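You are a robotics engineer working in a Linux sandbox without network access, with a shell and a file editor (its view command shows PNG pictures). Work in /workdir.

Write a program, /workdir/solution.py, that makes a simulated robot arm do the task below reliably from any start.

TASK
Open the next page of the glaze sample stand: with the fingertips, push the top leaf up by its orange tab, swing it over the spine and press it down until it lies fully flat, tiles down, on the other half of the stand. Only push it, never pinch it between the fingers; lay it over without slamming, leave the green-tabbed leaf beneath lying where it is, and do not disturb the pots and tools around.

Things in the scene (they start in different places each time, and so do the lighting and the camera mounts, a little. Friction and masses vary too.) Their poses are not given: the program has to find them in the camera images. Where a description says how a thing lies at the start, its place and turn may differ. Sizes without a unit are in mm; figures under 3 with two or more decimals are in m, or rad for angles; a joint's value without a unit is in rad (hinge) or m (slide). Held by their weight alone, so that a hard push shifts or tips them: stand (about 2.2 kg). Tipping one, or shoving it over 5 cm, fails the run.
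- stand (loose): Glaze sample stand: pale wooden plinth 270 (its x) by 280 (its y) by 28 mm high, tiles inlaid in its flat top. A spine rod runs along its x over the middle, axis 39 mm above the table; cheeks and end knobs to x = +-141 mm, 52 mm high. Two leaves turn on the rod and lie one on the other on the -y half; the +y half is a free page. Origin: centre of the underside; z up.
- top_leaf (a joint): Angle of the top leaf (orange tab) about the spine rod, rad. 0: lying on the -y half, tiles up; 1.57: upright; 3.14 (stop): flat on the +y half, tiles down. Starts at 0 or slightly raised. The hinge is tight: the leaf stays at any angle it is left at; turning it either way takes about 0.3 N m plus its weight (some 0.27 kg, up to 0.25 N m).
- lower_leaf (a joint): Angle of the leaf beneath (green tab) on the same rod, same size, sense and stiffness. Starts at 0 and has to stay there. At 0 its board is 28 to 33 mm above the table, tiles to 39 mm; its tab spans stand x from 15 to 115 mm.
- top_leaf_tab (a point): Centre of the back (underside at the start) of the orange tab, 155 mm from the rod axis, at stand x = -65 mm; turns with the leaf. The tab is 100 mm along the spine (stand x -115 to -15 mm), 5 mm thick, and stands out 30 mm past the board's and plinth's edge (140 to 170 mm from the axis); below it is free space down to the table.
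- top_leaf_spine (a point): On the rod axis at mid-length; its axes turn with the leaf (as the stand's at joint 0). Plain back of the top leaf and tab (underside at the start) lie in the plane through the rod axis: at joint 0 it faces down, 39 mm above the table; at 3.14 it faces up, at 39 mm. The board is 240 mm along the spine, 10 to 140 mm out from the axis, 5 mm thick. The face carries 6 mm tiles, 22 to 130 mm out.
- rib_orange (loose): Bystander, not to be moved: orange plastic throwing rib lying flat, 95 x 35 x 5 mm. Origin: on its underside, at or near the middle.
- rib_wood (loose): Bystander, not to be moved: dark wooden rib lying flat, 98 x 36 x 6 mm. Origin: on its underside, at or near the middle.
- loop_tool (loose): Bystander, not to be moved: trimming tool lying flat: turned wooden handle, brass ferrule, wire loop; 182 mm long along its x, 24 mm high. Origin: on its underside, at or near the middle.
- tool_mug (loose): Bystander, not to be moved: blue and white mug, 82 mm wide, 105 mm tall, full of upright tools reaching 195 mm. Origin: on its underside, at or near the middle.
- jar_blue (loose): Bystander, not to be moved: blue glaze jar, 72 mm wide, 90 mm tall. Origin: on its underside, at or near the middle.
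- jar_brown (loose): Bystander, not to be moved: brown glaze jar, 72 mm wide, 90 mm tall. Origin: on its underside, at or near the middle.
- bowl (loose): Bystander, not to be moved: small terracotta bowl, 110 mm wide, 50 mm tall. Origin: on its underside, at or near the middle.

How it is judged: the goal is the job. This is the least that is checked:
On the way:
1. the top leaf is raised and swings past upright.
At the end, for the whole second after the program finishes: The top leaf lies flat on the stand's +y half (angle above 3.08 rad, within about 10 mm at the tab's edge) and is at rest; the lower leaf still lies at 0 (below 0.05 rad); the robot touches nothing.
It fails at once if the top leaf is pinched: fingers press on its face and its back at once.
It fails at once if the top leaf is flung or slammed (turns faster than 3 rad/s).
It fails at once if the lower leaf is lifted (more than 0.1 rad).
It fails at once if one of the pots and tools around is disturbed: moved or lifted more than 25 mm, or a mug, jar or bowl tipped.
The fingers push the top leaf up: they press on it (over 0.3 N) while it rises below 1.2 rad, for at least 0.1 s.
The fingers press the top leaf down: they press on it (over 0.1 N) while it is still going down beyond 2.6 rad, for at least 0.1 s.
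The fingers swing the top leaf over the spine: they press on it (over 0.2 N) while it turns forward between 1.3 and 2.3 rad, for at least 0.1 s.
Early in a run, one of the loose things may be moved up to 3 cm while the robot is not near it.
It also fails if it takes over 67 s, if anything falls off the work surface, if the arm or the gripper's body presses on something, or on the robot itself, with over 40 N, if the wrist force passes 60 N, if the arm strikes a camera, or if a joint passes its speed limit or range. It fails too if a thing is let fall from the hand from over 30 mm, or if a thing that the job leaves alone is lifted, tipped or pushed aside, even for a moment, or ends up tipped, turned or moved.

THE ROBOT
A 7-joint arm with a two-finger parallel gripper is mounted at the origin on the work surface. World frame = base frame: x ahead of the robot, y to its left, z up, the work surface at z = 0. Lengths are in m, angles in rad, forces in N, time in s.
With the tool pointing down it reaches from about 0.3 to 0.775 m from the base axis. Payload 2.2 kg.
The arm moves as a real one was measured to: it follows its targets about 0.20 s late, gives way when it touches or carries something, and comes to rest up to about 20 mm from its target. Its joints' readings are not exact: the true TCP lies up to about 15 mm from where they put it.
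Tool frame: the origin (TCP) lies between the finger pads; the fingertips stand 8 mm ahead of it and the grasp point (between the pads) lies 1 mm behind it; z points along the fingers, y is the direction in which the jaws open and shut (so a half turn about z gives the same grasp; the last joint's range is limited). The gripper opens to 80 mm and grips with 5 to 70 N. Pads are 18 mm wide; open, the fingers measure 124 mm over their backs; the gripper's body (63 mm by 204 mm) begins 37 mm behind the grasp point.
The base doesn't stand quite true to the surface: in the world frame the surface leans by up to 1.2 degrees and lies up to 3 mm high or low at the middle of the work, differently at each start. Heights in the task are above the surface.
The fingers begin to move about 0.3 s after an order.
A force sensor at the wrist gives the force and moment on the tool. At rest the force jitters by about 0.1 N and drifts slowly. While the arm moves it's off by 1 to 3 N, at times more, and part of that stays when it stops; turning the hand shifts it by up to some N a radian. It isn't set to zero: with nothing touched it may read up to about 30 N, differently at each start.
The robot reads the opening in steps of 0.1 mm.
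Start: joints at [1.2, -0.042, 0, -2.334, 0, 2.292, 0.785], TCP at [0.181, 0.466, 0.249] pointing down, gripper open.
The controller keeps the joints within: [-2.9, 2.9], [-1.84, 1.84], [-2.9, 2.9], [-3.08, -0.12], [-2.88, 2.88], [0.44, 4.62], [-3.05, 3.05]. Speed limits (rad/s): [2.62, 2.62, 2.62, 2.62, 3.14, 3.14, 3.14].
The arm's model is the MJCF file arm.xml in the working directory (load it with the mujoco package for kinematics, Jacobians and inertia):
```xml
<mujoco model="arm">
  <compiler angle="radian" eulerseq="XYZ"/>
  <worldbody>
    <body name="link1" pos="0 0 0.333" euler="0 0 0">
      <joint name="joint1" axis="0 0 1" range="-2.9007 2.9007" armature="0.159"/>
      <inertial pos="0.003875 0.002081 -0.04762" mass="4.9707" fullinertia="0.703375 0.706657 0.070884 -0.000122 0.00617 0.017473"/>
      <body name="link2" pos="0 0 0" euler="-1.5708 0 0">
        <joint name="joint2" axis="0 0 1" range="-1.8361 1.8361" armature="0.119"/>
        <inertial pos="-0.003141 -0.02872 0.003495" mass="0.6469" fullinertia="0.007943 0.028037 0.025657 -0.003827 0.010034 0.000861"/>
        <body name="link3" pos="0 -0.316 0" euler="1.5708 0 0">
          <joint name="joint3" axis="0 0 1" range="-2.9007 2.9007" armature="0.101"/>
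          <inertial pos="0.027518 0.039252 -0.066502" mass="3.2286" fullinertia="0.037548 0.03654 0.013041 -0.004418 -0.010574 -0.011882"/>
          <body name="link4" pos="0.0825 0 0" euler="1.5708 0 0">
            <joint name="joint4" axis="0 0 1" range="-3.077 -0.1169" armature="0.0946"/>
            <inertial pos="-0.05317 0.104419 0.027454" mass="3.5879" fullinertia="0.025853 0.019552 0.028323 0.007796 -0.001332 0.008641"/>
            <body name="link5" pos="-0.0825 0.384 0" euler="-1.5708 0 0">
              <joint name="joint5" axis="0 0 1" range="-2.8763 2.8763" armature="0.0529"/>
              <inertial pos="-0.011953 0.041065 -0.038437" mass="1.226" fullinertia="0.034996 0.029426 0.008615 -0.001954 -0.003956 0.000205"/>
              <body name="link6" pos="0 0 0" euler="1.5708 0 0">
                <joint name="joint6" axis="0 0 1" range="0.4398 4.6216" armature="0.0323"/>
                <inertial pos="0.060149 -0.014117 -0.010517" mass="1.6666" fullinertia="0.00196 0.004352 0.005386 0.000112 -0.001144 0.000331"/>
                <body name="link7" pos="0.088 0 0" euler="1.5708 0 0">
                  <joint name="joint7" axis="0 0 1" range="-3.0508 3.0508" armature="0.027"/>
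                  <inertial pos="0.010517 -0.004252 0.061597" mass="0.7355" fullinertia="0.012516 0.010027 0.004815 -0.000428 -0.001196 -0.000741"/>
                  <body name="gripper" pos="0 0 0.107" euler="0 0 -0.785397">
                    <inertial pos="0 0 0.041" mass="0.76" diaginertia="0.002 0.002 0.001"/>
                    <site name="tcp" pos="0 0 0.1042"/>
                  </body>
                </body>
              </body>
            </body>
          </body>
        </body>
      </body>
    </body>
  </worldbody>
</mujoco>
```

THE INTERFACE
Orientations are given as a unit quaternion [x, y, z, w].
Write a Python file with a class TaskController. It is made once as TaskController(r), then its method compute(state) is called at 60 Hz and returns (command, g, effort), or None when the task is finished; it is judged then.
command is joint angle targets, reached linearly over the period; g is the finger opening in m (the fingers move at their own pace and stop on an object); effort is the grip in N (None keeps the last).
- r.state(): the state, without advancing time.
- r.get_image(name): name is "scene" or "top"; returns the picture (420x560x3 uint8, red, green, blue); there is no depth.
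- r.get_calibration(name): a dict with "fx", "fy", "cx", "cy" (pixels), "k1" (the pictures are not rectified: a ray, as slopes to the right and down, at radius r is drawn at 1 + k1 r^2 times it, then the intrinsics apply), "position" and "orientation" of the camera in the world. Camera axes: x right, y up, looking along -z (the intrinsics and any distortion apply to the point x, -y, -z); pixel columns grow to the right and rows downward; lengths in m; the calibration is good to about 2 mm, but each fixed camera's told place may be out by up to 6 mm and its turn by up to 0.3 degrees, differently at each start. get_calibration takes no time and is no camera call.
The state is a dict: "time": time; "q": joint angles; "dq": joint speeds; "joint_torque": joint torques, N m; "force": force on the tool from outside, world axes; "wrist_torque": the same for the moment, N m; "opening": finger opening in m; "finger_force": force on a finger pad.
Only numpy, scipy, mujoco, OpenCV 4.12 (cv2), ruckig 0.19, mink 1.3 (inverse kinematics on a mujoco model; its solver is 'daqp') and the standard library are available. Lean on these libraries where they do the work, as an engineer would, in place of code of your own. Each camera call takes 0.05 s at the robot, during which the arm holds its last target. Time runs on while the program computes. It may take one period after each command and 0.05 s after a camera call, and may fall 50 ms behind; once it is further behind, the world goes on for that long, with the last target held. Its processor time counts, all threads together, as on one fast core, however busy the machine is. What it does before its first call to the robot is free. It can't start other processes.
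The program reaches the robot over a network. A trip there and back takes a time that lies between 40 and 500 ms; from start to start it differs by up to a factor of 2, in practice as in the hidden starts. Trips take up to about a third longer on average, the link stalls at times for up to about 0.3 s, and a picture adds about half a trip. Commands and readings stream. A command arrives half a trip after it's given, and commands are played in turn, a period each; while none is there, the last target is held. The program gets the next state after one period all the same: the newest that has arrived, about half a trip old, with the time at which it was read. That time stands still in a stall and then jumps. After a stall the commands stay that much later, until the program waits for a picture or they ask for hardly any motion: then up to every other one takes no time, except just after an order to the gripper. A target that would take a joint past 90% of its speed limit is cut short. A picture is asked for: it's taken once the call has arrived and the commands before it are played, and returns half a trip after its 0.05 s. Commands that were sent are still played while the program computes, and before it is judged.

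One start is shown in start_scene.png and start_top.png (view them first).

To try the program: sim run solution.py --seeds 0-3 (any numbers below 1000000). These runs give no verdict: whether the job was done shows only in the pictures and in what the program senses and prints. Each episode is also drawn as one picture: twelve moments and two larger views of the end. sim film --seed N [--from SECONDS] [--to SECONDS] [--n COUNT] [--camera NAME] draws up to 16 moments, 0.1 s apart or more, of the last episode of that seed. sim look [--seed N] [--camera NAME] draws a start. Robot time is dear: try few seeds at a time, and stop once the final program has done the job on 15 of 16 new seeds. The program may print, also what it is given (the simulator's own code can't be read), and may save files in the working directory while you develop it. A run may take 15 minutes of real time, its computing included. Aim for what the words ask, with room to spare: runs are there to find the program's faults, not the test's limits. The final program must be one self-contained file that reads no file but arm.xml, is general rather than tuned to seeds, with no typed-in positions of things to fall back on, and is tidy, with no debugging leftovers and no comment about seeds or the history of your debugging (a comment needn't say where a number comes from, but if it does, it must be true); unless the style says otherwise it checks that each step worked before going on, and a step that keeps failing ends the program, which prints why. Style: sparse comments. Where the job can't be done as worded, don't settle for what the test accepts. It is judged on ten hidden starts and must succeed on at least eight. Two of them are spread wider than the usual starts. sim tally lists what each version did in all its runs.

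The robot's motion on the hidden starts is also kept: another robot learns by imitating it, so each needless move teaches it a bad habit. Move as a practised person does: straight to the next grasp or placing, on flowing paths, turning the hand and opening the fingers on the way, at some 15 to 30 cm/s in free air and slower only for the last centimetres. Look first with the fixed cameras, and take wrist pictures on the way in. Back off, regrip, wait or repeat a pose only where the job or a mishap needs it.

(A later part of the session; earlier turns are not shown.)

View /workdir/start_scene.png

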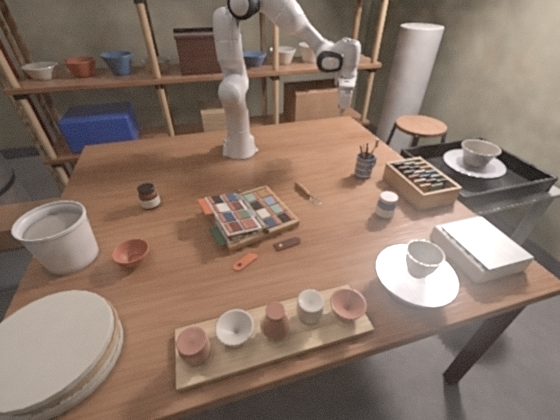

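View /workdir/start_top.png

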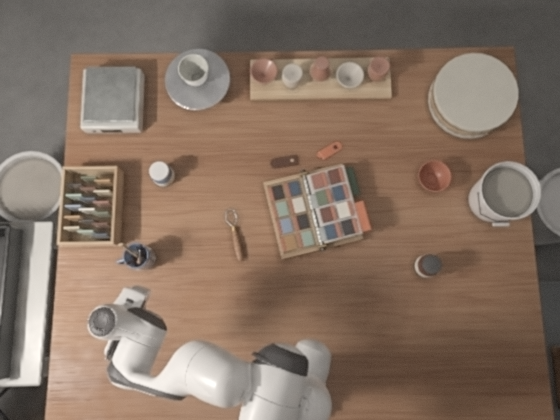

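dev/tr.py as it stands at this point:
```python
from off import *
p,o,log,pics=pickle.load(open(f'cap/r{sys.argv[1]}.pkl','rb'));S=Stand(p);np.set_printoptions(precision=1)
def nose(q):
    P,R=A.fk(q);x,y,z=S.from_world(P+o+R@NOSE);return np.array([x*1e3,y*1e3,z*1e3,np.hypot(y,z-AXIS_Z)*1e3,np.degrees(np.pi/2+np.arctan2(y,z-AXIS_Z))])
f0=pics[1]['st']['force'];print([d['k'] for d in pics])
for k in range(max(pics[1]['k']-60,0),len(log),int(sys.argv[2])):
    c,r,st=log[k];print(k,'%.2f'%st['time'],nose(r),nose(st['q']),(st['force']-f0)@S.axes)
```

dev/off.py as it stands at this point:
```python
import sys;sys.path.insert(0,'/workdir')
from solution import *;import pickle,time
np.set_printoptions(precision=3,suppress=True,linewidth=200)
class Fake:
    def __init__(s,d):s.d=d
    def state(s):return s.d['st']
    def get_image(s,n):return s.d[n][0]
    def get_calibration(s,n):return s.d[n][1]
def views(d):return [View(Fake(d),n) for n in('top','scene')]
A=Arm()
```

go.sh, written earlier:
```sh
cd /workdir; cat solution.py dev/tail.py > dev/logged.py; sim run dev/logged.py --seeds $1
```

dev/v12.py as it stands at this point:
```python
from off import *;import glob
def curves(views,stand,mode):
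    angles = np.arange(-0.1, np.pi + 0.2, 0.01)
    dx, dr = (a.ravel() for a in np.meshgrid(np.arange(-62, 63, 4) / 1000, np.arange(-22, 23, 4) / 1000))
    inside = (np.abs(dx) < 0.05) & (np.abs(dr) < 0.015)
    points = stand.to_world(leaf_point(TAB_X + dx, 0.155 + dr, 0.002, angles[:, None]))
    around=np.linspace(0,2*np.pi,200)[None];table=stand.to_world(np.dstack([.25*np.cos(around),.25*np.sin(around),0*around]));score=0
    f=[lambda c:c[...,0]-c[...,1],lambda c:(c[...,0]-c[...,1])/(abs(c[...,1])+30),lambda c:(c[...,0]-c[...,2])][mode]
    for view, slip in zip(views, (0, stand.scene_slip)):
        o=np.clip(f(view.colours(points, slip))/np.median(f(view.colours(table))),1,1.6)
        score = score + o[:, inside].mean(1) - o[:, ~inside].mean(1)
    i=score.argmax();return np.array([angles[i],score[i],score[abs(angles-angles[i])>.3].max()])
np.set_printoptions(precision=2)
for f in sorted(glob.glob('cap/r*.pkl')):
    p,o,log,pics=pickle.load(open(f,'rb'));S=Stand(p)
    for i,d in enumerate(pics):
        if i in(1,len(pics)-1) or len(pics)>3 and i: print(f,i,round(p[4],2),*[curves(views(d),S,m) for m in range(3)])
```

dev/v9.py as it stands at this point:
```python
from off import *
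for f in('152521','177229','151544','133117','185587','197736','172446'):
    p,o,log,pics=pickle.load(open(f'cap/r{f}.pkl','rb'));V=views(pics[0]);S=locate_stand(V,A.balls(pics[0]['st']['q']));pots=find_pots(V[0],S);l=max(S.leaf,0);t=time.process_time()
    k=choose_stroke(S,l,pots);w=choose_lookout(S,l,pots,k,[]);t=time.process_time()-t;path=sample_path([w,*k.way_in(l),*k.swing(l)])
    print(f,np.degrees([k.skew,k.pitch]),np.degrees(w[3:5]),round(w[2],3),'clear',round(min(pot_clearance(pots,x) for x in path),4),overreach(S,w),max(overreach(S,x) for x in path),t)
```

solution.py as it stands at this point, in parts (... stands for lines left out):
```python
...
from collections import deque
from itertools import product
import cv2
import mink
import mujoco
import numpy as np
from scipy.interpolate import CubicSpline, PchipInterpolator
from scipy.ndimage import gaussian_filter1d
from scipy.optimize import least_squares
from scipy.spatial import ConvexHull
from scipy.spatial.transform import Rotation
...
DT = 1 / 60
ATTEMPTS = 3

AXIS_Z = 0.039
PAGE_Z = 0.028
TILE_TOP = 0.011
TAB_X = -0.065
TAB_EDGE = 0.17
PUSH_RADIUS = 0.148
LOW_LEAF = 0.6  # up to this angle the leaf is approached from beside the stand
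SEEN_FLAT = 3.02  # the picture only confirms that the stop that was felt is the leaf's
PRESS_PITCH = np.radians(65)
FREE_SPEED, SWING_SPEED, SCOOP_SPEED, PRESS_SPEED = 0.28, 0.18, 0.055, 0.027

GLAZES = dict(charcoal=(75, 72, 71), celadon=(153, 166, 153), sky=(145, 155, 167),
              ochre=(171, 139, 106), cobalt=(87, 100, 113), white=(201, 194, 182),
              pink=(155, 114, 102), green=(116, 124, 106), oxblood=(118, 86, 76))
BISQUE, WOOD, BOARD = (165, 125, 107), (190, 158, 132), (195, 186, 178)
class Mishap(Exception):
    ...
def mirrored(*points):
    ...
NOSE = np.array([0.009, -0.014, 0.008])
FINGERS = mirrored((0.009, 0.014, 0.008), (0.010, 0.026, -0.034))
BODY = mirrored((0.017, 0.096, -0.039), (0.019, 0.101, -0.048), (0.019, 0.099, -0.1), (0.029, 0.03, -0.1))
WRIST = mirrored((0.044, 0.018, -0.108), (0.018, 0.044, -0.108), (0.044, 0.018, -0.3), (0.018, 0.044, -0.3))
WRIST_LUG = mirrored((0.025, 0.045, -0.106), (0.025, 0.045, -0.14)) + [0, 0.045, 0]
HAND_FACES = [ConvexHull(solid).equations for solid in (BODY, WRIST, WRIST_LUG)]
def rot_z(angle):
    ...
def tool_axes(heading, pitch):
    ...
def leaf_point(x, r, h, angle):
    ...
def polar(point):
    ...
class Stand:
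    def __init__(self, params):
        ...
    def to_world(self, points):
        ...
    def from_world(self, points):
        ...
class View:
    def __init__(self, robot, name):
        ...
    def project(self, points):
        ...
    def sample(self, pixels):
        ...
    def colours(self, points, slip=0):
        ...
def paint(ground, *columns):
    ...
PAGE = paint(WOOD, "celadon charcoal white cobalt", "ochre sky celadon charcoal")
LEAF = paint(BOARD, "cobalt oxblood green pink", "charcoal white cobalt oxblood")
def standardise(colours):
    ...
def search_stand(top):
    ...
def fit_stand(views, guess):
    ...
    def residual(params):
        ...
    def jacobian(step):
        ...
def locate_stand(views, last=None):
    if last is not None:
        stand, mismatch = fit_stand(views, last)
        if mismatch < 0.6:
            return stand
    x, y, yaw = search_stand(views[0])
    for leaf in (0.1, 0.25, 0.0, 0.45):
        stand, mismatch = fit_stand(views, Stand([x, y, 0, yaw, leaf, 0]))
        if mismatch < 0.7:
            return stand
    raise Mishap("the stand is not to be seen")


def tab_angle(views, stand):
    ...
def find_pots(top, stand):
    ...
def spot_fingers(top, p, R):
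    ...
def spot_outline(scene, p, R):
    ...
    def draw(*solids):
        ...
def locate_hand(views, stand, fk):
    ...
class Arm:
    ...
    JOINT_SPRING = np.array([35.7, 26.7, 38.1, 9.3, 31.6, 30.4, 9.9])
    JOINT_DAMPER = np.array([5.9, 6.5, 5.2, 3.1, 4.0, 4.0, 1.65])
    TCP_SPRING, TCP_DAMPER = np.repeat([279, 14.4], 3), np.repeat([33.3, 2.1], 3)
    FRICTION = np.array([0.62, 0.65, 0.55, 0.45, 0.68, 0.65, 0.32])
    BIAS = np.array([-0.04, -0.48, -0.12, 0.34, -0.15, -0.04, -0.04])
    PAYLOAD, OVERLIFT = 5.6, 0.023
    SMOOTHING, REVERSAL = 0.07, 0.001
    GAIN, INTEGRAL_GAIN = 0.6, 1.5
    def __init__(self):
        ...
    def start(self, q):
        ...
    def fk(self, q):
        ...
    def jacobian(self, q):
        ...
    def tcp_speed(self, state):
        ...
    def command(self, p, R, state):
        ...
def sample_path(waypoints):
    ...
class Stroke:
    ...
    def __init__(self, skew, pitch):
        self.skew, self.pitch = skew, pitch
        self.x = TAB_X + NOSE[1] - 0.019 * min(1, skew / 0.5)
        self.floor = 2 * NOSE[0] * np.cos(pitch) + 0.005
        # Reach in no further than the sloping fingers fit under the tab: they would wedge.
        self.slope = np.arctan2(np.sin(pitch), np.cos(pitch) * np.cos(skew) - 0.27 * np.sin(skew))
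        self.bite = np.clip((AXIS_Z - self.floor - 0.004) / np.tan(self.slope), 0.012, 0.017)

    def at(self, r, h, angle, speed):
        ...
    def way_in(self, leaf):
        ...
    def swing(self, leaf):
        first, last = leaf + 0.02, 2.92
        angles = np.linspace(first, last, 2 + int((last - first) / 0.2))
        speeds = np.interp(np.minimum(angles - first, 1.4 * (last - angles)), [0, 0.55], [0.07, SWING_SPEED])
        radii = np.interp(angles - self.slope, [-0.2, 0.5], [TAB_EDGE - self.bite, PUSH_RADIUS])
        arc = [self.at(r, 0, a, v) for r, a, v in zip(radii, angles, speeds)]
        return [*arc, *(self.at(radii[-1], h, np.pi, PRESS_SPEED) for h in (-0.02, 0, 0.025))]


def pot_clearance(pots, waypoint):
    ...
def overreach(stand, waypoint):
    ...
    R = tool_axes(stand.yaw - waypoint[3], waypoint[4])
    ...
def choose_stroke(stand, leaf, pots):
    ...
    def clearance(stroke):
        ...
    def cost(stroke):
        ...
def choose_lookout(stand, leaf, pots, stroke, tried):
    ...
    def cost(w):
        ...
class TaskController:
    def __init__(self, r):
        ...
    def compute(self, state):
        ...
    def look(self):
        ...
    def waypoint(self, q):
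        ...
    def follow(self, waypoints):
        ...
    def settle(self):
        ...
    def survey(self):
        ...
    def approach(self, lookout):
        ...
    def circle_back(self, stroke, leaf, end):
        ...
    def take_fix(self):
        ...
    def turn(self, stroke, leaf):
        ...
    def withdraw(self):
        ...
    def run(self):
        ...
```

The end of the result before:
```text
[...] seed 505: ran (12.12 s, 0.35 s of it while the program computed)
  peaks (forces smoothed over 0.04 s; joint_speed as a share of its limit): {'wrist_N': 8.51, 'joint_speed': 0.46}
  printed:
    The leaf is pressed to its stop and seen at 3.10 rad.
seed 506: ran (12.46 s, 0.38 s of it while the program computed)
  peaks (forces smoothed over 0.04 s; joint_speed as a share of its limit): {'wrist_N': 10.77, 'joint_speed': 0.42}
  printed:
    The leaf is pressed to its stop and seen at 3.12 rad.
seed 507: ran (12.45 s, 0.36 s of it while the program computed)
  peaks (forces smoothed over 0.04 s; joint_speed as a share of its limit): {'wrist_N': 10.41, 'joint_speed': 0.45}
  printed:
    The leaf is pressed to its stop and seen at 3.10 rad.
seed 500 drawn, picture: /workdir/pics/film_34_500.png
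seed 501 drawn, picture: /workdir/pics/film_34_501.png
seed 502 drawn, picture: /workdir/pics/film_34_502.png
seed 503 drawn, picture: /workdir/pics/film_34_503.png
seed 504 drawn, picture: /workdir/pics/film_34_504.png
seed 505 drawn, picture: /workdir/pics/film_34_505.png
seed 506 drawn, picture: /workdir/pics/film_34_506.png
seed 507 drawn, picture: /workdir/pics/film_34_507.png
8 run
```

```bash
cd /workdir; bash dev/go.sh 501 | tee dev/o.txt; cd dev; id=$(grep -o 'id [0-9]*' o.txt | cut -d' ' -f2); python tr.py $id 10 2>/dev/null| head -48; python - <<E
from off import *
p,o,log,pics=pickle.load(open('cap/r$id.pkl','rb'));S=Stand(p);rows=[]
for n in('scene','top'):
 row=[]
 for d in(pics[0],pics[2]):
  v=View(Fake(d),n);u=v.project(S.to_world(np.array([0,0,.04]))).round().astype(int)
  c=cv2.resize(d[n][0][u[1]-45:u[1]+45,u[0]-65:u[0]+65],None,fx=7,fy=7,interpolation=cv2.INTER_CUBIC)
  xs=np.array([-.12,-.12,-.115,-.115,-.015,-.015,.12,.12]);rs=np.array([.01,.14,.14,.17,.17,.14,.14,.01])
  for P,col in((leaf_point(xs,rs,0,np.pi),(0,255,0)),(leaf_point(xs,rs,0,3.02),(0,0,255)),(np.array([(x,y,.028) for x in(-.135,.135) for y in(-.14,.14)]+[(.141,0,.039),(-.141,0,.039)]),(255,0,0))):
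    for t in((v.project(S.to_world(P))+[p[5]*(n=='scene'),0]-u+[65.5,45.5])*7):cv2.circle(c,t.astype(int).tolist(),2,col,-1)
  row.append(c)
 rows.append(np.hstack(row))
cv2.imwrite('z.png',np.vstack(rows)[...,::-1])
E
```

View /workdir/dev/z.png

```text
seed 501: ran (21.1 s, 0.61 s of it while the program computed)
  peaks (forces smoothed over 0.04 s; joint_speed as a share of its limit): {'wrist_N': 11.91, 'joint_speed': 0.53}
  printed:
    stand [ 0.6392  0.1656 -0.0139  0.0116  0.1556 -0.0721] 0.57
    stroke [ 0. 38.] clear 1.0
    lookout [ 0. 38.] 0.118
    stand [ 0.6392  0.1656 -0.014   0.0114  0.1559 -0.074 ] 0.58
    fingers 0.94 outline 0.87 [-0.5   0.75] hand [-0.0104  0.0084 -0.0028]
    Not done: the leaf is not flat; the leaf is seen at 3.02 rad.
    Not done: the leaf is not flat; the leaf is seen at 3.02 rad.
    Not done: the leaf is not flat; the leaf is seen at 3.01 rad.
    Giving up: 3 attempts failed.
    id 177592
seed 501 drawn, picture: /workdir/pics/film_35_501.png
1 run
[0, 225, 581, 833, 1062]
165 3.51 [-104.7 -178.5  137.4  203.8   28.9] [-139.3 -136.4  186.   200.6   47.1] [ 0.   0.4 -0. ]
175 3.67 [ -93.5 -193.7  121.7  210.6   23.1] [-122.9 -158.9  163.1  201.6   38. ] [-0.4  0.5  0.3]
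185 3.84 [ -89.5 -199.1  116.   213.5   21.1] [-106.1 -174.2  141.5  202.1   30.5] [ 0.  -0.2  0.7]
195 4.01 [ -89.2 -199.5  115.7  213.7   21. ] [ -93.5 -187.   124.6  205.7   24.6] [ 0.7 -1.1 -0.4]
205 4.17 [ -89.2 -199.5  115.7  213.7   21. ] [ -89.1 -195.8  118.3  211.3   22. ] [ 0.4 -0.3 -0.4]
215 4.34 [ -89.2 -199.5  115.7  213.7   21. ] [ -89.4 -200.8  118.6  216.    21.6] [ 0.1 -0.5  0.2]
225 4.88 [ -89.2 -199.5  115.6  213.7   21. ] [ -90.5 -197.2  116.   211.7   21.3] [0. 0. 0.]
235 5.10 [ -87.1 -197.1  110.5  209.7   19.9] [ -90.2 -197.   115.9  211.5   21.3] [ 0.  -0.3 -0.3]
245 5.27 [ -80.7 -190.    90.9  196.9   15.3] [ -88.9 -197.9  113.7  211.6   20.7] [-0.  -0.5  1.1]
255 5.43 [ -78.1 -186.1   66.8  188.2    8.5] [ -84.9 -193.6   98.4  202.5   17.1] [-0.1 -0.   0.3]
265 5.60 [ -78.2 -182.9   47.9  183.1    2.8] [ -81.3 -187.7   73.4  190.8   10.4] [ 0.2  0.4 -0.4]
275 5.77 [ -78.8 -177.1   37.8  177.1   -0.4] [ -79.9 -184.4   53.7  184.9    4.6] [ 0.1  0.3 -0.7]
285 5.93 [ -79.  -169.1   35.6  169.2   -1.2] [ -79.5 -179.5   42.4  179.5    1.1] [ 0.1 -0.9 -0.5]
295 6.09 [ -79.1 -160.    38.3  160.    -0.2] [ -78.6 -172.6   38.6  172.6   -0.1] [ 0.2 -0.1  0.4]
305 6.27 [ -79.  -153.1   44.7  153.2    2.1] [ -79.  -163.7   37.   163.7   -0.7] [ 0.2 -0.  -0.3]
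315 6.43 [ -79.  -150.8   54.2  151.6    5.8] [ -80.  -156.4   40.7  156.4    0.6] [ 0.  -0.2 -0.4]
325 6.60 [ -79.  -150.6   66.   153.    10.2] [ -78.9 -153.5   50.   153.9    4.1] [ 0.1 -0.3 -0.5]
335 6.77 [ -79.  -148.3   79.4  153.7   15.2] [ -76.8 -153.1   62.3  154.9    8.7] [ 0.6 -0.6 -0.5]
345 6.93 [ -79.  -142.4   95.   153.    21.5] [ -76.5 -151.1   73.5  155.    12.8] [ 1.6 -1.7 -3.4]
355 7.10 [ -79.  -133.   113.4  152.5   29.2] [ -76.5 -148.1   84.7  155.    17.1] [ 1.1 -3.  -3.5]
365 7.27 [ -79.  -118.1  133.9  151.5   38.8] [ -76.5 -142.   101.7  155.2   23.8] [ 1.7 -3.5 -3.2]
375 7.43 [-79.  -96.7 153.8 150.1  49.9] [ -77.7 -130.4  121.9  154.5   32.4] [ 0.8 -4.7 -1.3]
385 7.60 [-79.  -71.4 169.3 148.6  61.3] [ -80.  -110.7  142.8  151.7   43.2] [ 0.1 -4.6 -0.2]
395 7.77 [-79.  -43.9 180.3 147.9  72.7] [-79.3 -85.4 160.9 148.8  55. ] [-1.1 -5.   0.4]
405 7.93 [-79.  -15.2 186.3 148.   84.1] [-77.5 -57.3 175.4 147.9  67.2] [-0.5 -4.7  1.1]
415 8.09 [-79.   14.1 186.3 148.   95.5] [-76.6 -29.5 184.7 148.7  78.6] [ 0.9 -3.8  1.6]
425 8.27 [-79.   42.8 180.7 148.  106.8] [-76.4   2.8 187.4 148.4  91.1] [ 1.8 -3.9  3.3]
435 8.43 [-79.   69.9 169.5 148.  118.2] [-77.4  32.8 184.2 148.9 102.7] [ 1.7 -2.5  1.9]
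445 8.59 [-79.   94.4 153.  148.  129.6] [-79.6  60.  174.1 147.8 113.9] [ 1.9 -2.2  2.7]
455 8.77 [-79.  115.1 131.9 148.  141.1] [-80.3  87.2 157.3 147.  126.4] [ 1.3 -1.1  2.3]
465 8.93 [-79.  130.6 109.  148.1 151.8] [-79.9 108.9 137.6 146.9 137.8] [ 1.2 -1.3  1.4]
475 9.10 [-79.  138.7  89.8 147.7 159.9] [-80.2 126.  114.  146.6 149.2] [ 1.4 -0.7  1.5]
485 9.27 [-79.  143.2  75.  147.7 165.9] [-81.  135.4  92.8 145.7 158.3] [ 1.1 -0.8  1. ]
495 9.43 [-79.  146.5  65.  148.8 169.9] [-81.  139.7  76.9 144.8 164.8] [ 0.6 -1.4  0.8]
505 9.60 [-79.  148.   58.9 149.3 172.3] [-81.5 143.3  65.1 145.6 169.7] [-0.1 -1.2  0.7]
515 9.77 [-79.  148.5  54.5 149.3 174. ] [-81.6 146.9  58.2 148.1 172.5] [ 0.2 -1.   0.9]
525 9.93 [-79.  148.5  52.9 149.2 174.7] [-81.3 147.9  56.7 149.  173.2] [-2.3 -4.1  5.5]
535 10.10 [-79.9 147.6  64.2 149.7 170.3] [-81.1 147.8  56.7 148.8 173.2] [-3.4 -3.3  5.6]
545 10.27 [-81.5 144.   91.1 153.2 160.1] [-79.8 147.9  60.2 149.4 171.9] [ 0.5 -0.6 -0.2]
555 10.43 [-82.  135.3 122.9 159.2 148.2] [-78.7 147.2  79.2 152.6 164.7] [ 0.2 -0.2 -0.3]
565 10.60 [-81.6 126.5 147.2 166.5 139.4] [-78.9 140.8 109.9 157.6 153.3] [ 0.5 -0.8  0.7]
575 10.77 [-81.4 123.  156.3 169.9 136.4] [-79.  130.2 137.  162.9 143. ] [-0.  -0.8  1.2]
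585 11.16 [-81.3 123.4 156.8 170.6 136.3] [-81.1 124.3 150.1 166.7 138.2] [ 0.1 -1.   0.4]
595 11.32 [-80.6 133.8 160.5 180.7 137.8] [-81.8 124.8 149.8 166.9 138.4] [ 0.2 -1.   0.4]
605 11.49 [-79.4 152.7 167.3 199.4 140. ] [-81.6 131.8 153.6 174.7 139. ] [ 0.2 -1.9 -0.1]
615 11.66 [-79.  159.3 169.6 206.1 140.7] [-80.  149.2 162.6 193.7 140.4] [0.7 0.  0.5]
625 11.82 [-79.  158.7 168.3 204.7 140.8] [-79.  158.9 168.7 205.1 140.8] [ 0.2 -0.1  0.8]
```

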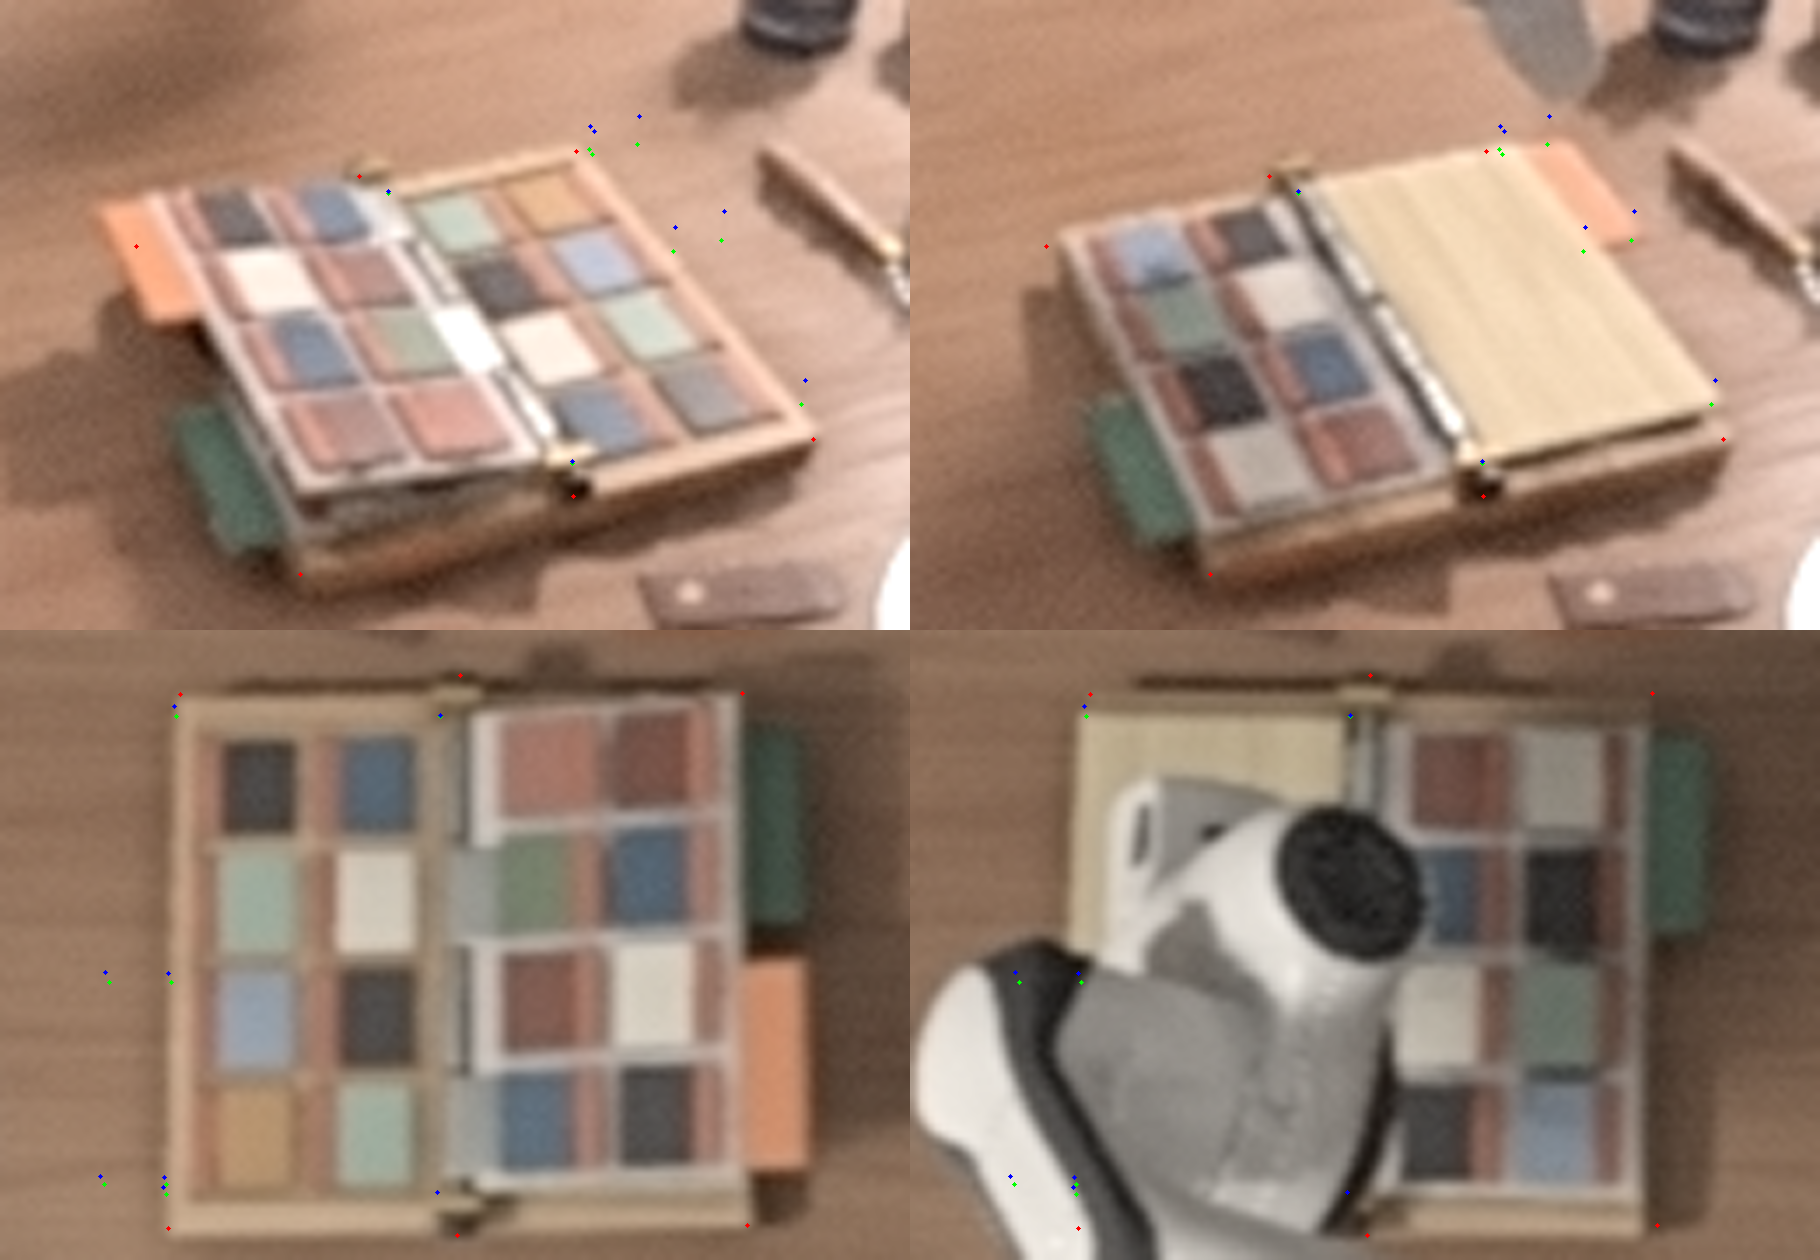

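```bash
cd /workdir; python - <<'E'
s=open('solution.py').read()
s=s.replace("""        radii = np.interp(angles - self.slope, [-0.2, 0.5], [TAB_EDGE - self.bite, PUSH_RADIUS])
""","""        # Sliding inwards before upright drags the stand along, so a full bite is left as it is.
        radii = TAB_EDGE - np.interp(angles, [self.slope - 0.2, 1.6, 2.3], [self.bite, FULL_BITE, PRESS_BITE])
""")
s=s.replace("PUSH_RADIUS = 0.148\n","LEAST_BITE, FULL_BITE, PRESS_BITE = 0.012, 0.017, 0.022  # reach of the fingertips past the tab's edge\n").replace("0.012, 0.017)","LEAST_BITE, FULL_BITE)")
s=s.replace("SEEN_FLAT = 3.02  # the picture only confirms that the stop that was felt is the leaf's","SEEN_OVER = 2.9  # flatness is felt as a hard stop; the picture confirms that the leaf is there").replace("SEEN_FLAT","SEEN_OVER").replace("the leaf is not flat","the leaf did not come along")
s=s.replace("mismatch < 0.6:","mismatch < STAND_MISMATCH:").replace("mismatch < 0.7:","mismatch < STAND_MISMATCH:").replace("PRESS_PITCH = ","STAND_MISMATCH = 0.75\nPRESS_PITCH = ",1)
open('solution.py','w').write(s)
E
cd dev; cat > slide.py <<'E'
from off import *;import glob,os
for f in sorted(glob.glob('cap/r*.pkl'),key=os.path.getmtime)[-int(sys.argv[1]):]:
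    p,o,log,pics=pickle.load(open(f,'rb'));S=Stand(p);x,y=np.meshgrid(np.arange(0,.14,.001),np.arange(-.195,-.125,.001),indexing='ij');P=S.to_world(np.dstack([x,y,0*x+.033]))
    c=[]
    for d in(pics[0],pics[-1]):
        im=views(d)[0].colours(P);w=np.clip((im[...,1]-im[...,0])/(im[...,1]+10)+.05,0,.1);c.append([(w*x).sum()/w.sum(),(w*y).sum()/w.sum()])
    k=pics[1]['k'];F=np.array([(l[2]['force']-pics[1]['st']['force'])@S.axes for l in log[k+60:k+250]]);from scipy.ndimage import uniform_filter1d as u
    print(f,'green tab shift mm',np.diff(c,axis=0)*1e3,'peak Fy',u(F[:,1],10).min().round(1))
E
python slide.py 14; python - <<'E'
from off import *
for f in('177592','212088','185587'):
    p,o,log,pics=pickle.load(open(f'cap/r{f}.pkl','rb'));V=views(pics[1]);g=np.random.default_rng(0);r=[]
    for _ in range(10):
        a=g.uniform(0,7);s,m=fit_stand(V,Stand(p+[.045*np.cos(a),.045*np.sin(a),0,g.normal(0,.08),0,0]));r.append((round(float(m),2),int(np.linalg.norm(s.origin-p[:3])*1e3)))
    print(r)
E
OMP_NUM_THREADS=1 python mock.py "[(0,38),(0,68),(20,68),(45,53),(60,38)]"; cd ..; bash dev/go.sh 501;  bash dev/go.sh 8; cd dev; python slide.py 2
```

```text
cap/r172446.pkl green tab shift mm [[0.323 1.603]] peak Fy -5.1
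cap/r185587.pkl green tab shift mm [[-0.721  1.   ]] peak Fy -4.6
cap/r197736.pkl green tab shift mm [[-1.319  2.046]] peak Fy -5.2
cap/r133117.pkl green tab shift mm [[-0.558  2.732]] peak Fy -4.1
cap/r152521.pkl green tab shift mm [[2.726 3.368]] peak Fy -3.7
cap/r151544.pkl green tab shift mm [[-0.103  2.697]] peak Fy -3.3
cap/r177229.pkl green tab shift mm [[-0.166  3.125]] peak Fy -4.3
cap/r190036.pkl green tab shift mm [[0.162 1.503]] peak Fy -0.9
cap/r139328.pkl green tab shift mm [[0.529 3.436]] peak Fy -2.7
cap/r202745.pkl green tab shift mm [[0.309 3.644]] peak Fy -6.6
cap/r212088.pkl green tab shift mm [[-1.079  1.061]] peak Fy -4.8
cap/r185820.pkl green tab shift mm [[-1.843  2.81 ]] peak Fy -3.3
cap/r177592.pkl green tab shift mm [[-2.928  3.761]] peak Fy -5.3
[(1.32, 52), (0.58, 0), (1.28, 43), (1.1, 9), (1.21, 27), (1.22, 39), (0.59, 1), (1.25, 33), (0.58, 0), (1.22, 27)]
[(1.0, 8), (0.81, 7), (1.3, 39), (0.53, 0), (0.52, 0), (1.3, 37), (1.25, 34), (1.26, 39), (1.25, 35), (1.24, 52)]
[(1.27, 39), (1.01, 29), (0.43, 0), (1.32, 53), (1.21, 31), (0.43, 0), (0.43, 0), (1.2, 28), (0.43, 0), (0.43, 0)]
0 38 fail [] body 12 (nom 20) plinth 7 w 1.4 Fxy 6.8 nom 1.5
0 68 fail [] body 11 (nom 18) plinth 18 w 1.4 Fxy 11.4 nom 5.5
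20 68 fail [] body 8 (nom 15) plinth 21 w 1.4 Fxy 13.4 nom 7.5
45 53 fail [] body 6 (nom 15) plinth 21 w 1.4 Fxy 14.3 nom 7.8
60 38 fail [] body 7 (nom 16) plinth 12 w 1.3 Fxy 15.5 nom 2.6
seed 501: ran (12.46 s, 0.61 s of it while the program computed)
  peaks (forces smoothed over 0.04 s; joint_speed as a share of its limit): {'wrist_N': 7.06, 'joint_speed': 0.53}
  printed:
    stand [ 0.6392  0.1656 -0.0139  0.0116  0.1556 -0.0721] 0.57
    stroke [ 0. 38.] clear 1.0
    lookout [ 0. 38.] 0.118
    stand [ 0.6392  0.1656 -0.014   0.0114  0.1559 -0.074 ] 0.58
    fingers 0.94 outline 0.87 [-0.5   0.75] hand [-0.0104  0.0084 -0.0028]
    The leaf is pressed to its stop and seen at 3.03 rad.
    id 177592
seed 501 drawn, picture: /workdir/pics/film_36_501.png
1 run
seed 8: ran (13.09 s, 0.45 s of it while the program computed)
  peaks (forces smoothed over 0.04 s; joint_speed as a share of its limit): {'wrist_N': 13.74, 'joint_speed': 0.58}
  printed:
    stand [ 0.4464  0.1987 -0.0079  0.662   0.1476  1.1532] 0.51
    stroke [ 0. 38.] clear 1.0
    lookout [15. 38.] 0.117
    stand [ 0.4465  0.1988 -0.0079  0.6614  0.1468  1.1263] 0.52
    fingers 0.91 outline 0.9 [0.5 2. ] hand [ 0.0014  0.0048 -0.0078]
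    The leaf is pressed to its stop and seen at 3.13 rad.
    id 212088
seed 8 drawn, picture: /workdir/pics/film_37_8.png
1 run
cap/r177592.pkl green tab shift mm [[-2.874  2.64 ]] peak Fy -5.0
cap/r212088.pkl green tab shift mm [[-0.999  1.102]] peak Fy -3.6
```

```bash
cd /workdir; md5sum solution.py; sim run solution.py --seeds 1000-1007 | grep -v "drawn\|printed"
```

```text
584969561e3850474faa89ca09a9ac23  solution.py
seed 1000: ran (12.78 s, 0.47 s of it while the program computed)
  peaks (forces smoothed over 0.04 s; joint_speed as a share of its limit): {'wrist_N': 8.11, 'joint_speed': 0.41}
    The leaf is pressed to its stop and seen at 3.12 rad.
seed 1001: ran (14.18 s, 0.49 s of it while the program computed)
  peaks (forces smoothed over 0.04 s; joint_speed as a share of its limit): {'wrist_N': 9.72, 'joint_speed': 0.35}
    The leaf is pressed to its stop and seen at 3.11 rad.
seed 1002: ran (12.58 s, 0.41 s of it while the program computed)
  peaks (forces smoothed over 0.04 s; joint_speed as a share of its limit): {'wrist_N': 10.83, 'joint_speed': 0.41}
    The leaf is pressed to its stop and seen at 3.12 rad.
seed 1003: ran (12.39 s, 0.37 s of it while the program computed)
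  peaks (forces smoothed over 0.04 s; joint_speed as a share of its limit): {'wrist_N': 11.81, 'joint_speed': 0.44}
    The leaf is pressed to its stop and seen at 3.10 rad.
seed 1004: ran (12.87 s, 0.47 s of it while the program computed)
  peaks (forces smoothed over 0.04 s; joint_speed as a share of its limit): {'wrist_N': 12.23, 'joint_speed': 0.44}
    The leaf is pressed to its stop and seen at 3.12 rad.
seed 1005: ran (11.72 s, 0.47 s of it while the program computed)
  peaks (forces smoothed over 0.04 s; joint_speed as a share of its limit): {'wrist_N': 9.63, 'joint_speed': 0.57}
    The leaf is pressed to its stop and seen at 3.08 rad.
seed 1006: ran (11.92 s, 0.39 s of it while the program computed)
  peaks (forces smoothed over 0.04 s; joint_speed as a share of its limit): {'wrist_N': 10.26, 'joint_speed': 0.49}
    The leaf is pressed to its stop and seen at 3.11 rad.
seed 1007: ran (11.93 s, 0.56 s of it while the program computed)
  peaks (forces smoothed over 0.04 s; joint_speed as a share of its limit): {'wrist_N': 10.66, 'joint_speed': 0.51}
    The leaf is pressed to its stop and seen at 3.10 rad.
8 run
```

```bash
cd /workdir; sim run solution.py --seeds 1008-1015 | grep -v "drawn\|printed"; for s in $(seq 1000 1015); do sim look --seed $s --camera scene; done > dev/l.txt; python - <<'E'
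import cv2,glob,numpy as np
L=[l.split()[-1] for l in open('dev/l.txt')];T=[]
for s,l in zip(range(1000,1016),L):
    f=cv2.imread(glob.glob(f'pics/film_*_{s}.png')[0]);e=cv2.resize(f[675:,600:],(560,420),interpolation=cv2.INTER_AREA);a=cv2.imread(l)
    g=[cv2.cvtColor(x,cv2.COLOR_BGR2GRAY) for x in(a,e)];c=np.s_[110:310,90:450]
    T.append(cv2.putText(cv2.resize(np.hstack([e[c],np.dstack([g[0],g[1],g[1]])[c]]),None,fx=1.35,fy=1.35,interpolation=cv2.INTER_CUBIC),str(s),(3,20),0,.7,(0,255,255),2))
for k in(0,1): cv2.imwrite(f'dev/e{k}.png',np.vstack([np.hstack(T[i:i+2]) for i in range(8*k,8*k+8,2)]))
E
```

View /workdir/dev/e0.png

View /workdir/dev/e1.png

```text
seed 1008: ran (12.37 s, 0.49 s of it while the program computed)
  peaks (forces smoothed over 0.04 s; joint_speed as a share of its limit): {'wrist_N': 9.41, 'joint_speed': 0.43}
    The leaf is pressed to its stop and seen at 3.13 rad.
seed 1009: ran (11.98 s, 0.39 s of it while the program computed)
  peaks (forces smoothed over 0.04 s; joint_speed as a share of its limit): {'wrist_N': 10.48, 'joint_speed': 0.5}
    The leaf is pressed to its stop and seen at 3.11 rad.
seed 1010: ran (12.96 s, 0.36 s of it while the program computed)
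  peaks (forces smoothed over 0.04 s; joint_speed as a share of its limit): {'wrist_N': 12.34, 'joint_speed': 0.43}
    The leaf is pressed to its stop and seen at 3.11 rad.
seed 1011: ran (12.45 s, 0.37 s of it while the program computed)
  peaks (forces smoothed over 0.04 s; joint_speed as a share of its limit): {'wrist_N': 12.61, 'joint_speed': 0.45}
    The leaf is pressed to its stop and seen at 3.12 rad.
seed 1012: ran (12.09 s, 0.42 s of it while the program computed)
  peaks (forces smoothed over 0.04 s; joint_speed as a share of its limit): {'wrist_N': 9.17, 'joint_speed': 0.52}
    The leaf is pressed to its stop and seen at 3.13 rad.
seed 1013: ran (12.32 s, 0.39 s of it while the program computed)
  peaks (forces smoothed over 0.04 s; joint_speed as a share of its limit): {'wrist_N': 13.75, 'joint_speed': 0.46}
    The leaf is pressed to its stop and seen at 3.09 rad.
seed 1014: ran (12.74 s, 0.46 s of it while the program computed)
  peaks (forces smoothed over 0.04 s; joint_speed as a share of its limit): {'wrist_N': 9.08, 'joint_speed': 0.47}
    The leaf is pressed to its stop and seen at 3.13 rad.
seed 1015: ran (12.66 s, 0.47 s of it while the program computed)
  peaks (forces smoothed over 0.04 s; joint_speed as a share of its limit): {'wrist_N': 9.95, 'joint_speed': 0.42}
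    The leaf is pressed to its stop and seen at 3.10 rad.
8 run
```

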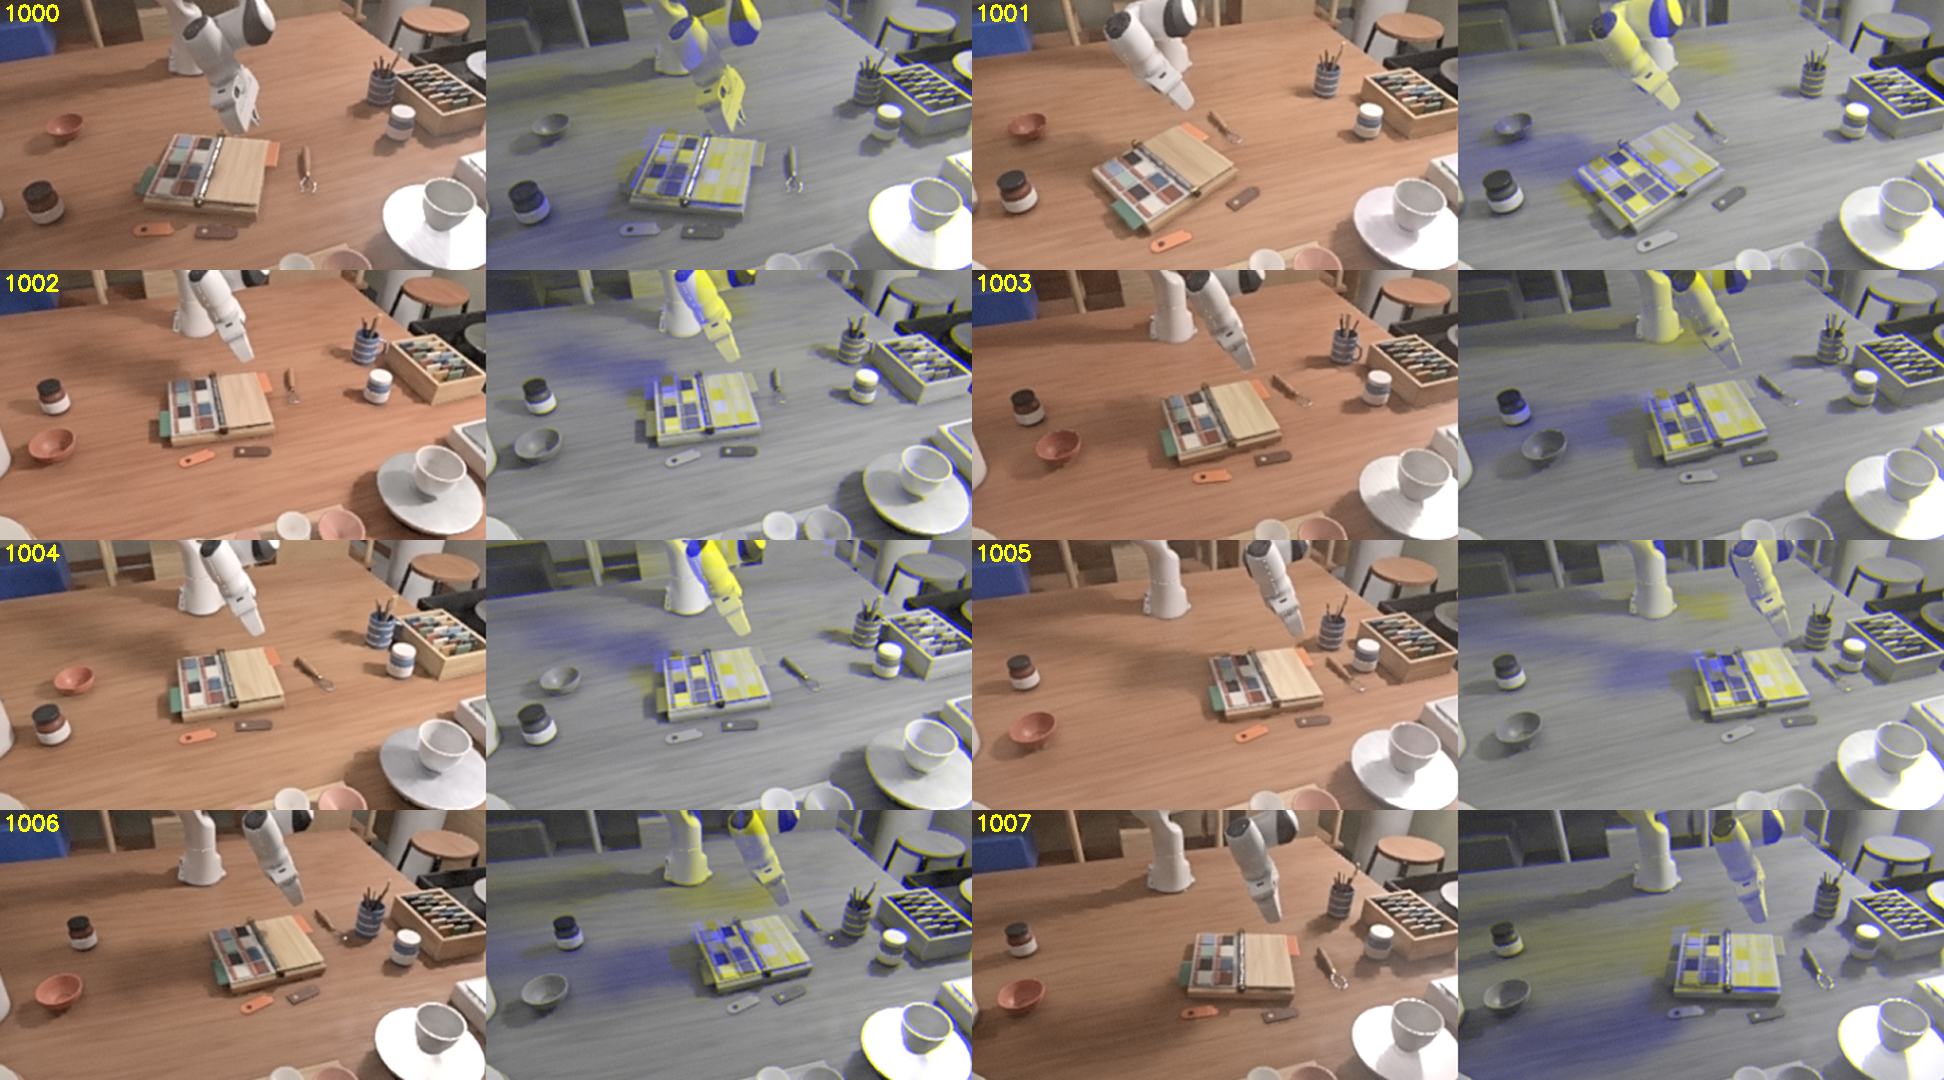

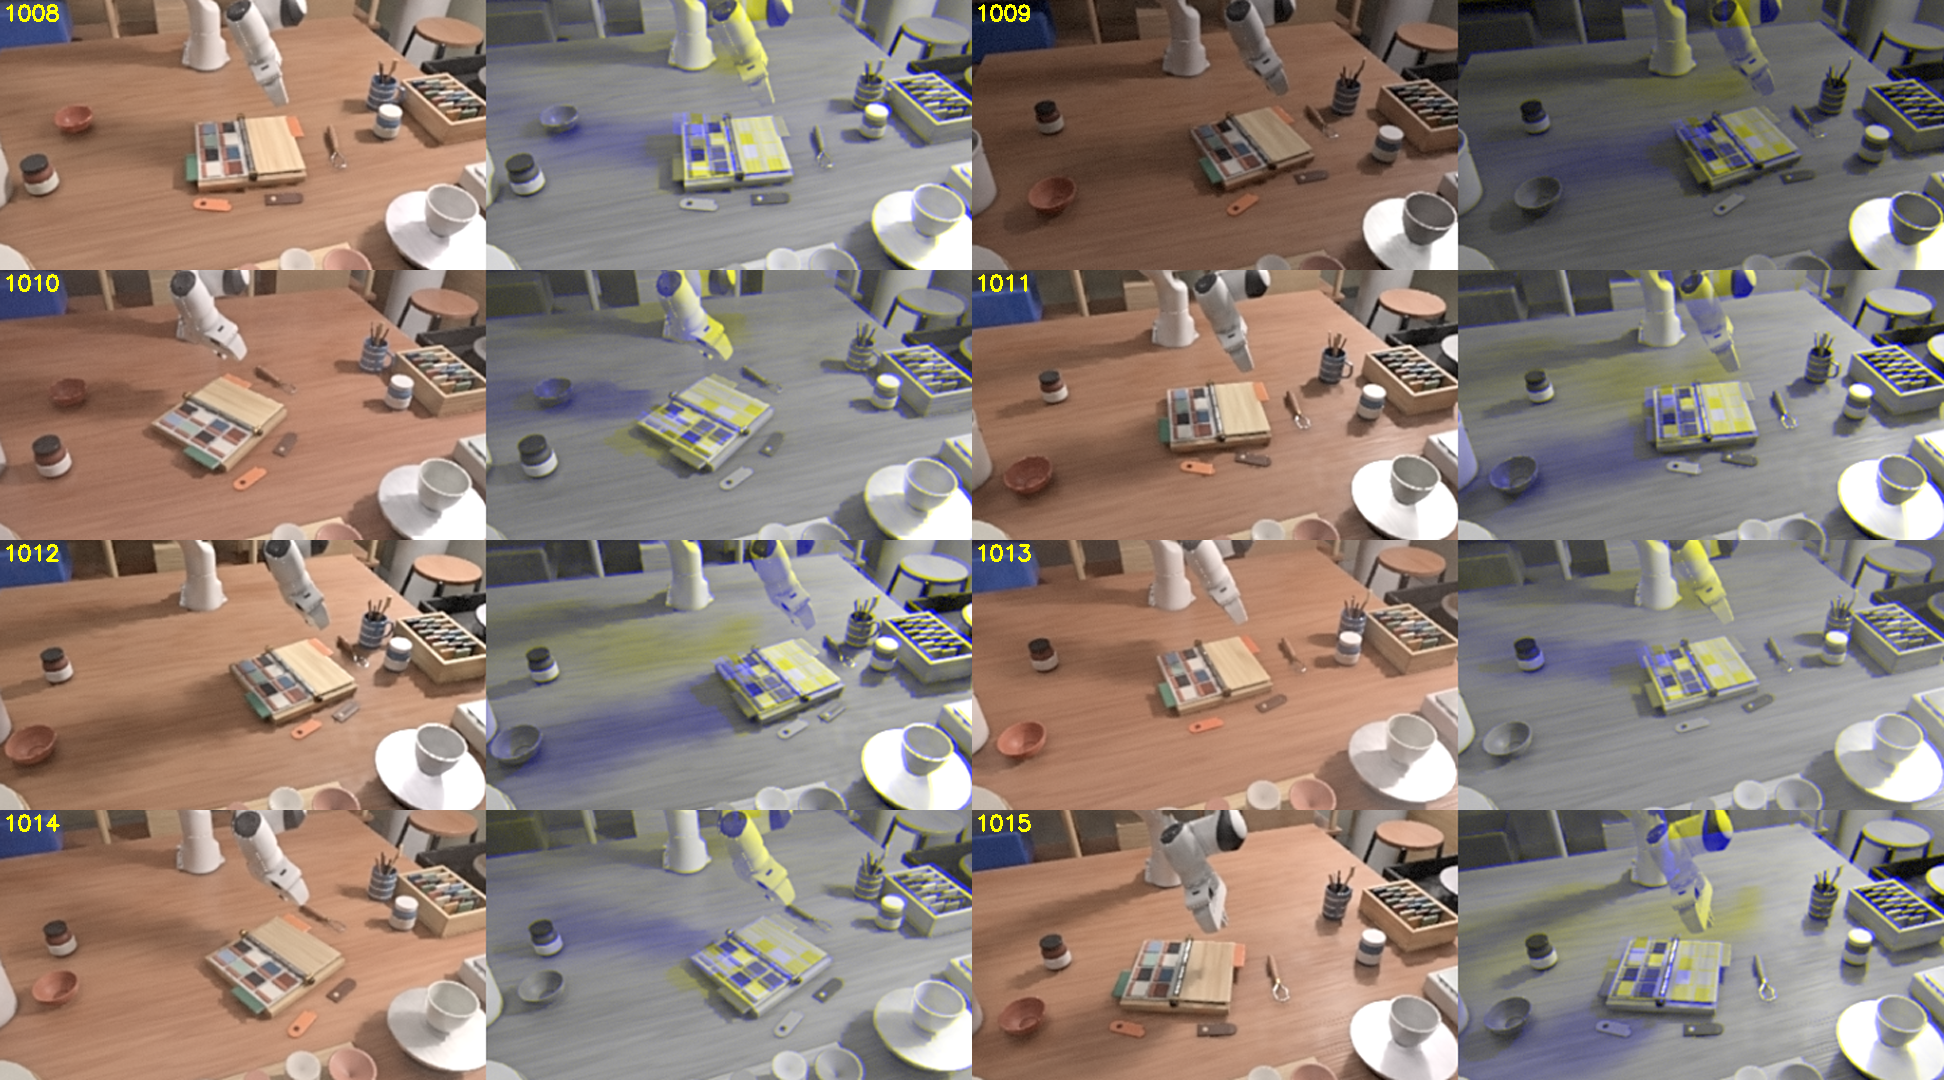

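```bash
cd /workdir; md5sum solution.py; sim tally | tail -30; grep -n "#\|print(\|open(" solution.py
```

```text
584969561e3850474faa89ca09a9ac23  solution.py
version 1, dev/cap.py: 8 runs, on seeds 0-7; peak wrist force 0 N, highest fall 0 mm, largest shift of a thing to be left alone 0 mm
version 2, dev/probe.py: 3 runs, on seeds 0-2; peak wrist force 24 N, highest fall 0 mm, largest shift of a thing to be left alone 0 mm
version 3, dev/logged.py: 3 runs, on seeds 0-2; peak wrist force 12 N, highest fall 0 mm, largest shift of a thing to be left alone 0 mm
version 4, dev/logged.py: 4 runs, on seeds 44,73,83,92; peak wrist force 25 N, highest fall 1 mm, largest shift of a thing to be left alone 48 mm
version 5, dev/logged.py: 3 runs, on seeds 44,83,92; peak wrist force 21 N, highest fall 0 mm, largest shift of a thing to be left alone 0 mm
version 6, dev/fault.py: 1 runs, on seeds 4; peak wrist force 9 N, highest fall 0 mm, largest shift of a thing to be left alone 0 mm
version 7, dev/logged.py: 4 runs, on seeds 8,114,144,230; peak wrist force 16 N, highest fall 0 mm, largest shift of a thing to be left alone 0 mm
version 8, solution.py: 8 runs, on seeds 500-507; peak wrist force 17 N, highest fall 0 mm, largest shift of a thing to be left alone 0 mm
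version 9, dev/logged.py: 1 runs, on seeds 501; peak wrist force 12 N, highest fall 0 mm, largest shift of a thing to be left alone 0 mm
version 10, dev/logged.py: 2 runs, on seeds 8,501; peak wrist force 14 N, highest fall 0 mm, largest shift of a thing to be left alone 0 mm
version 11, solution.py as it stands: 16 runs, on seeds 1000-1015; peak wrist force 14 N, highest fall 0 mm, largest shift of a thing to be left alone 0 mm
29:LEAST_BITE, FULL_BITE, PRESS_BITE = 0.012, 0.017, 0.022  # reach of the fingertips past the tab's edge
30:LOW_LEAF = 0.6  # up to this angle the leaf is approached from beside the stand
31:SEEN_OVER = 2.9  # flatness is felt as a hard stop; the picture confirms that the leaf is there
50:# Hand shapes in the tool frame. Paths are laid out for NOSE, the fingertips' leading corner.
85:        self.scene_slip = params[5]  # sideways disagreement of the two cameras, in scene pixels
95:# ---------------------------------------------------------------- vision
209:    # Height, least width in cells, and colour relative to the table's.
279:# ---------------------------------------------------------------- motion
347:            # Compared with the nearest recent pose, so that a late link is not taken for an error.
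380:        # Reach in no further than the sloping fingers fit under the tab: they would wedge.
401:        # Sliding inwards before upright drags the stand along, so a full bite is left as it is.
450:# ---------------------------------------------------------------- task
466:            print(f"Giving up: {why}.")
581:                print(f"The leaf is pressed to its stop and seen at {seen:.2f} rad.")
583:            print(f"Not done: {trouble or 'the leaf did not come along'}; the leaf is seen at {seen:.2f} rad.")
```

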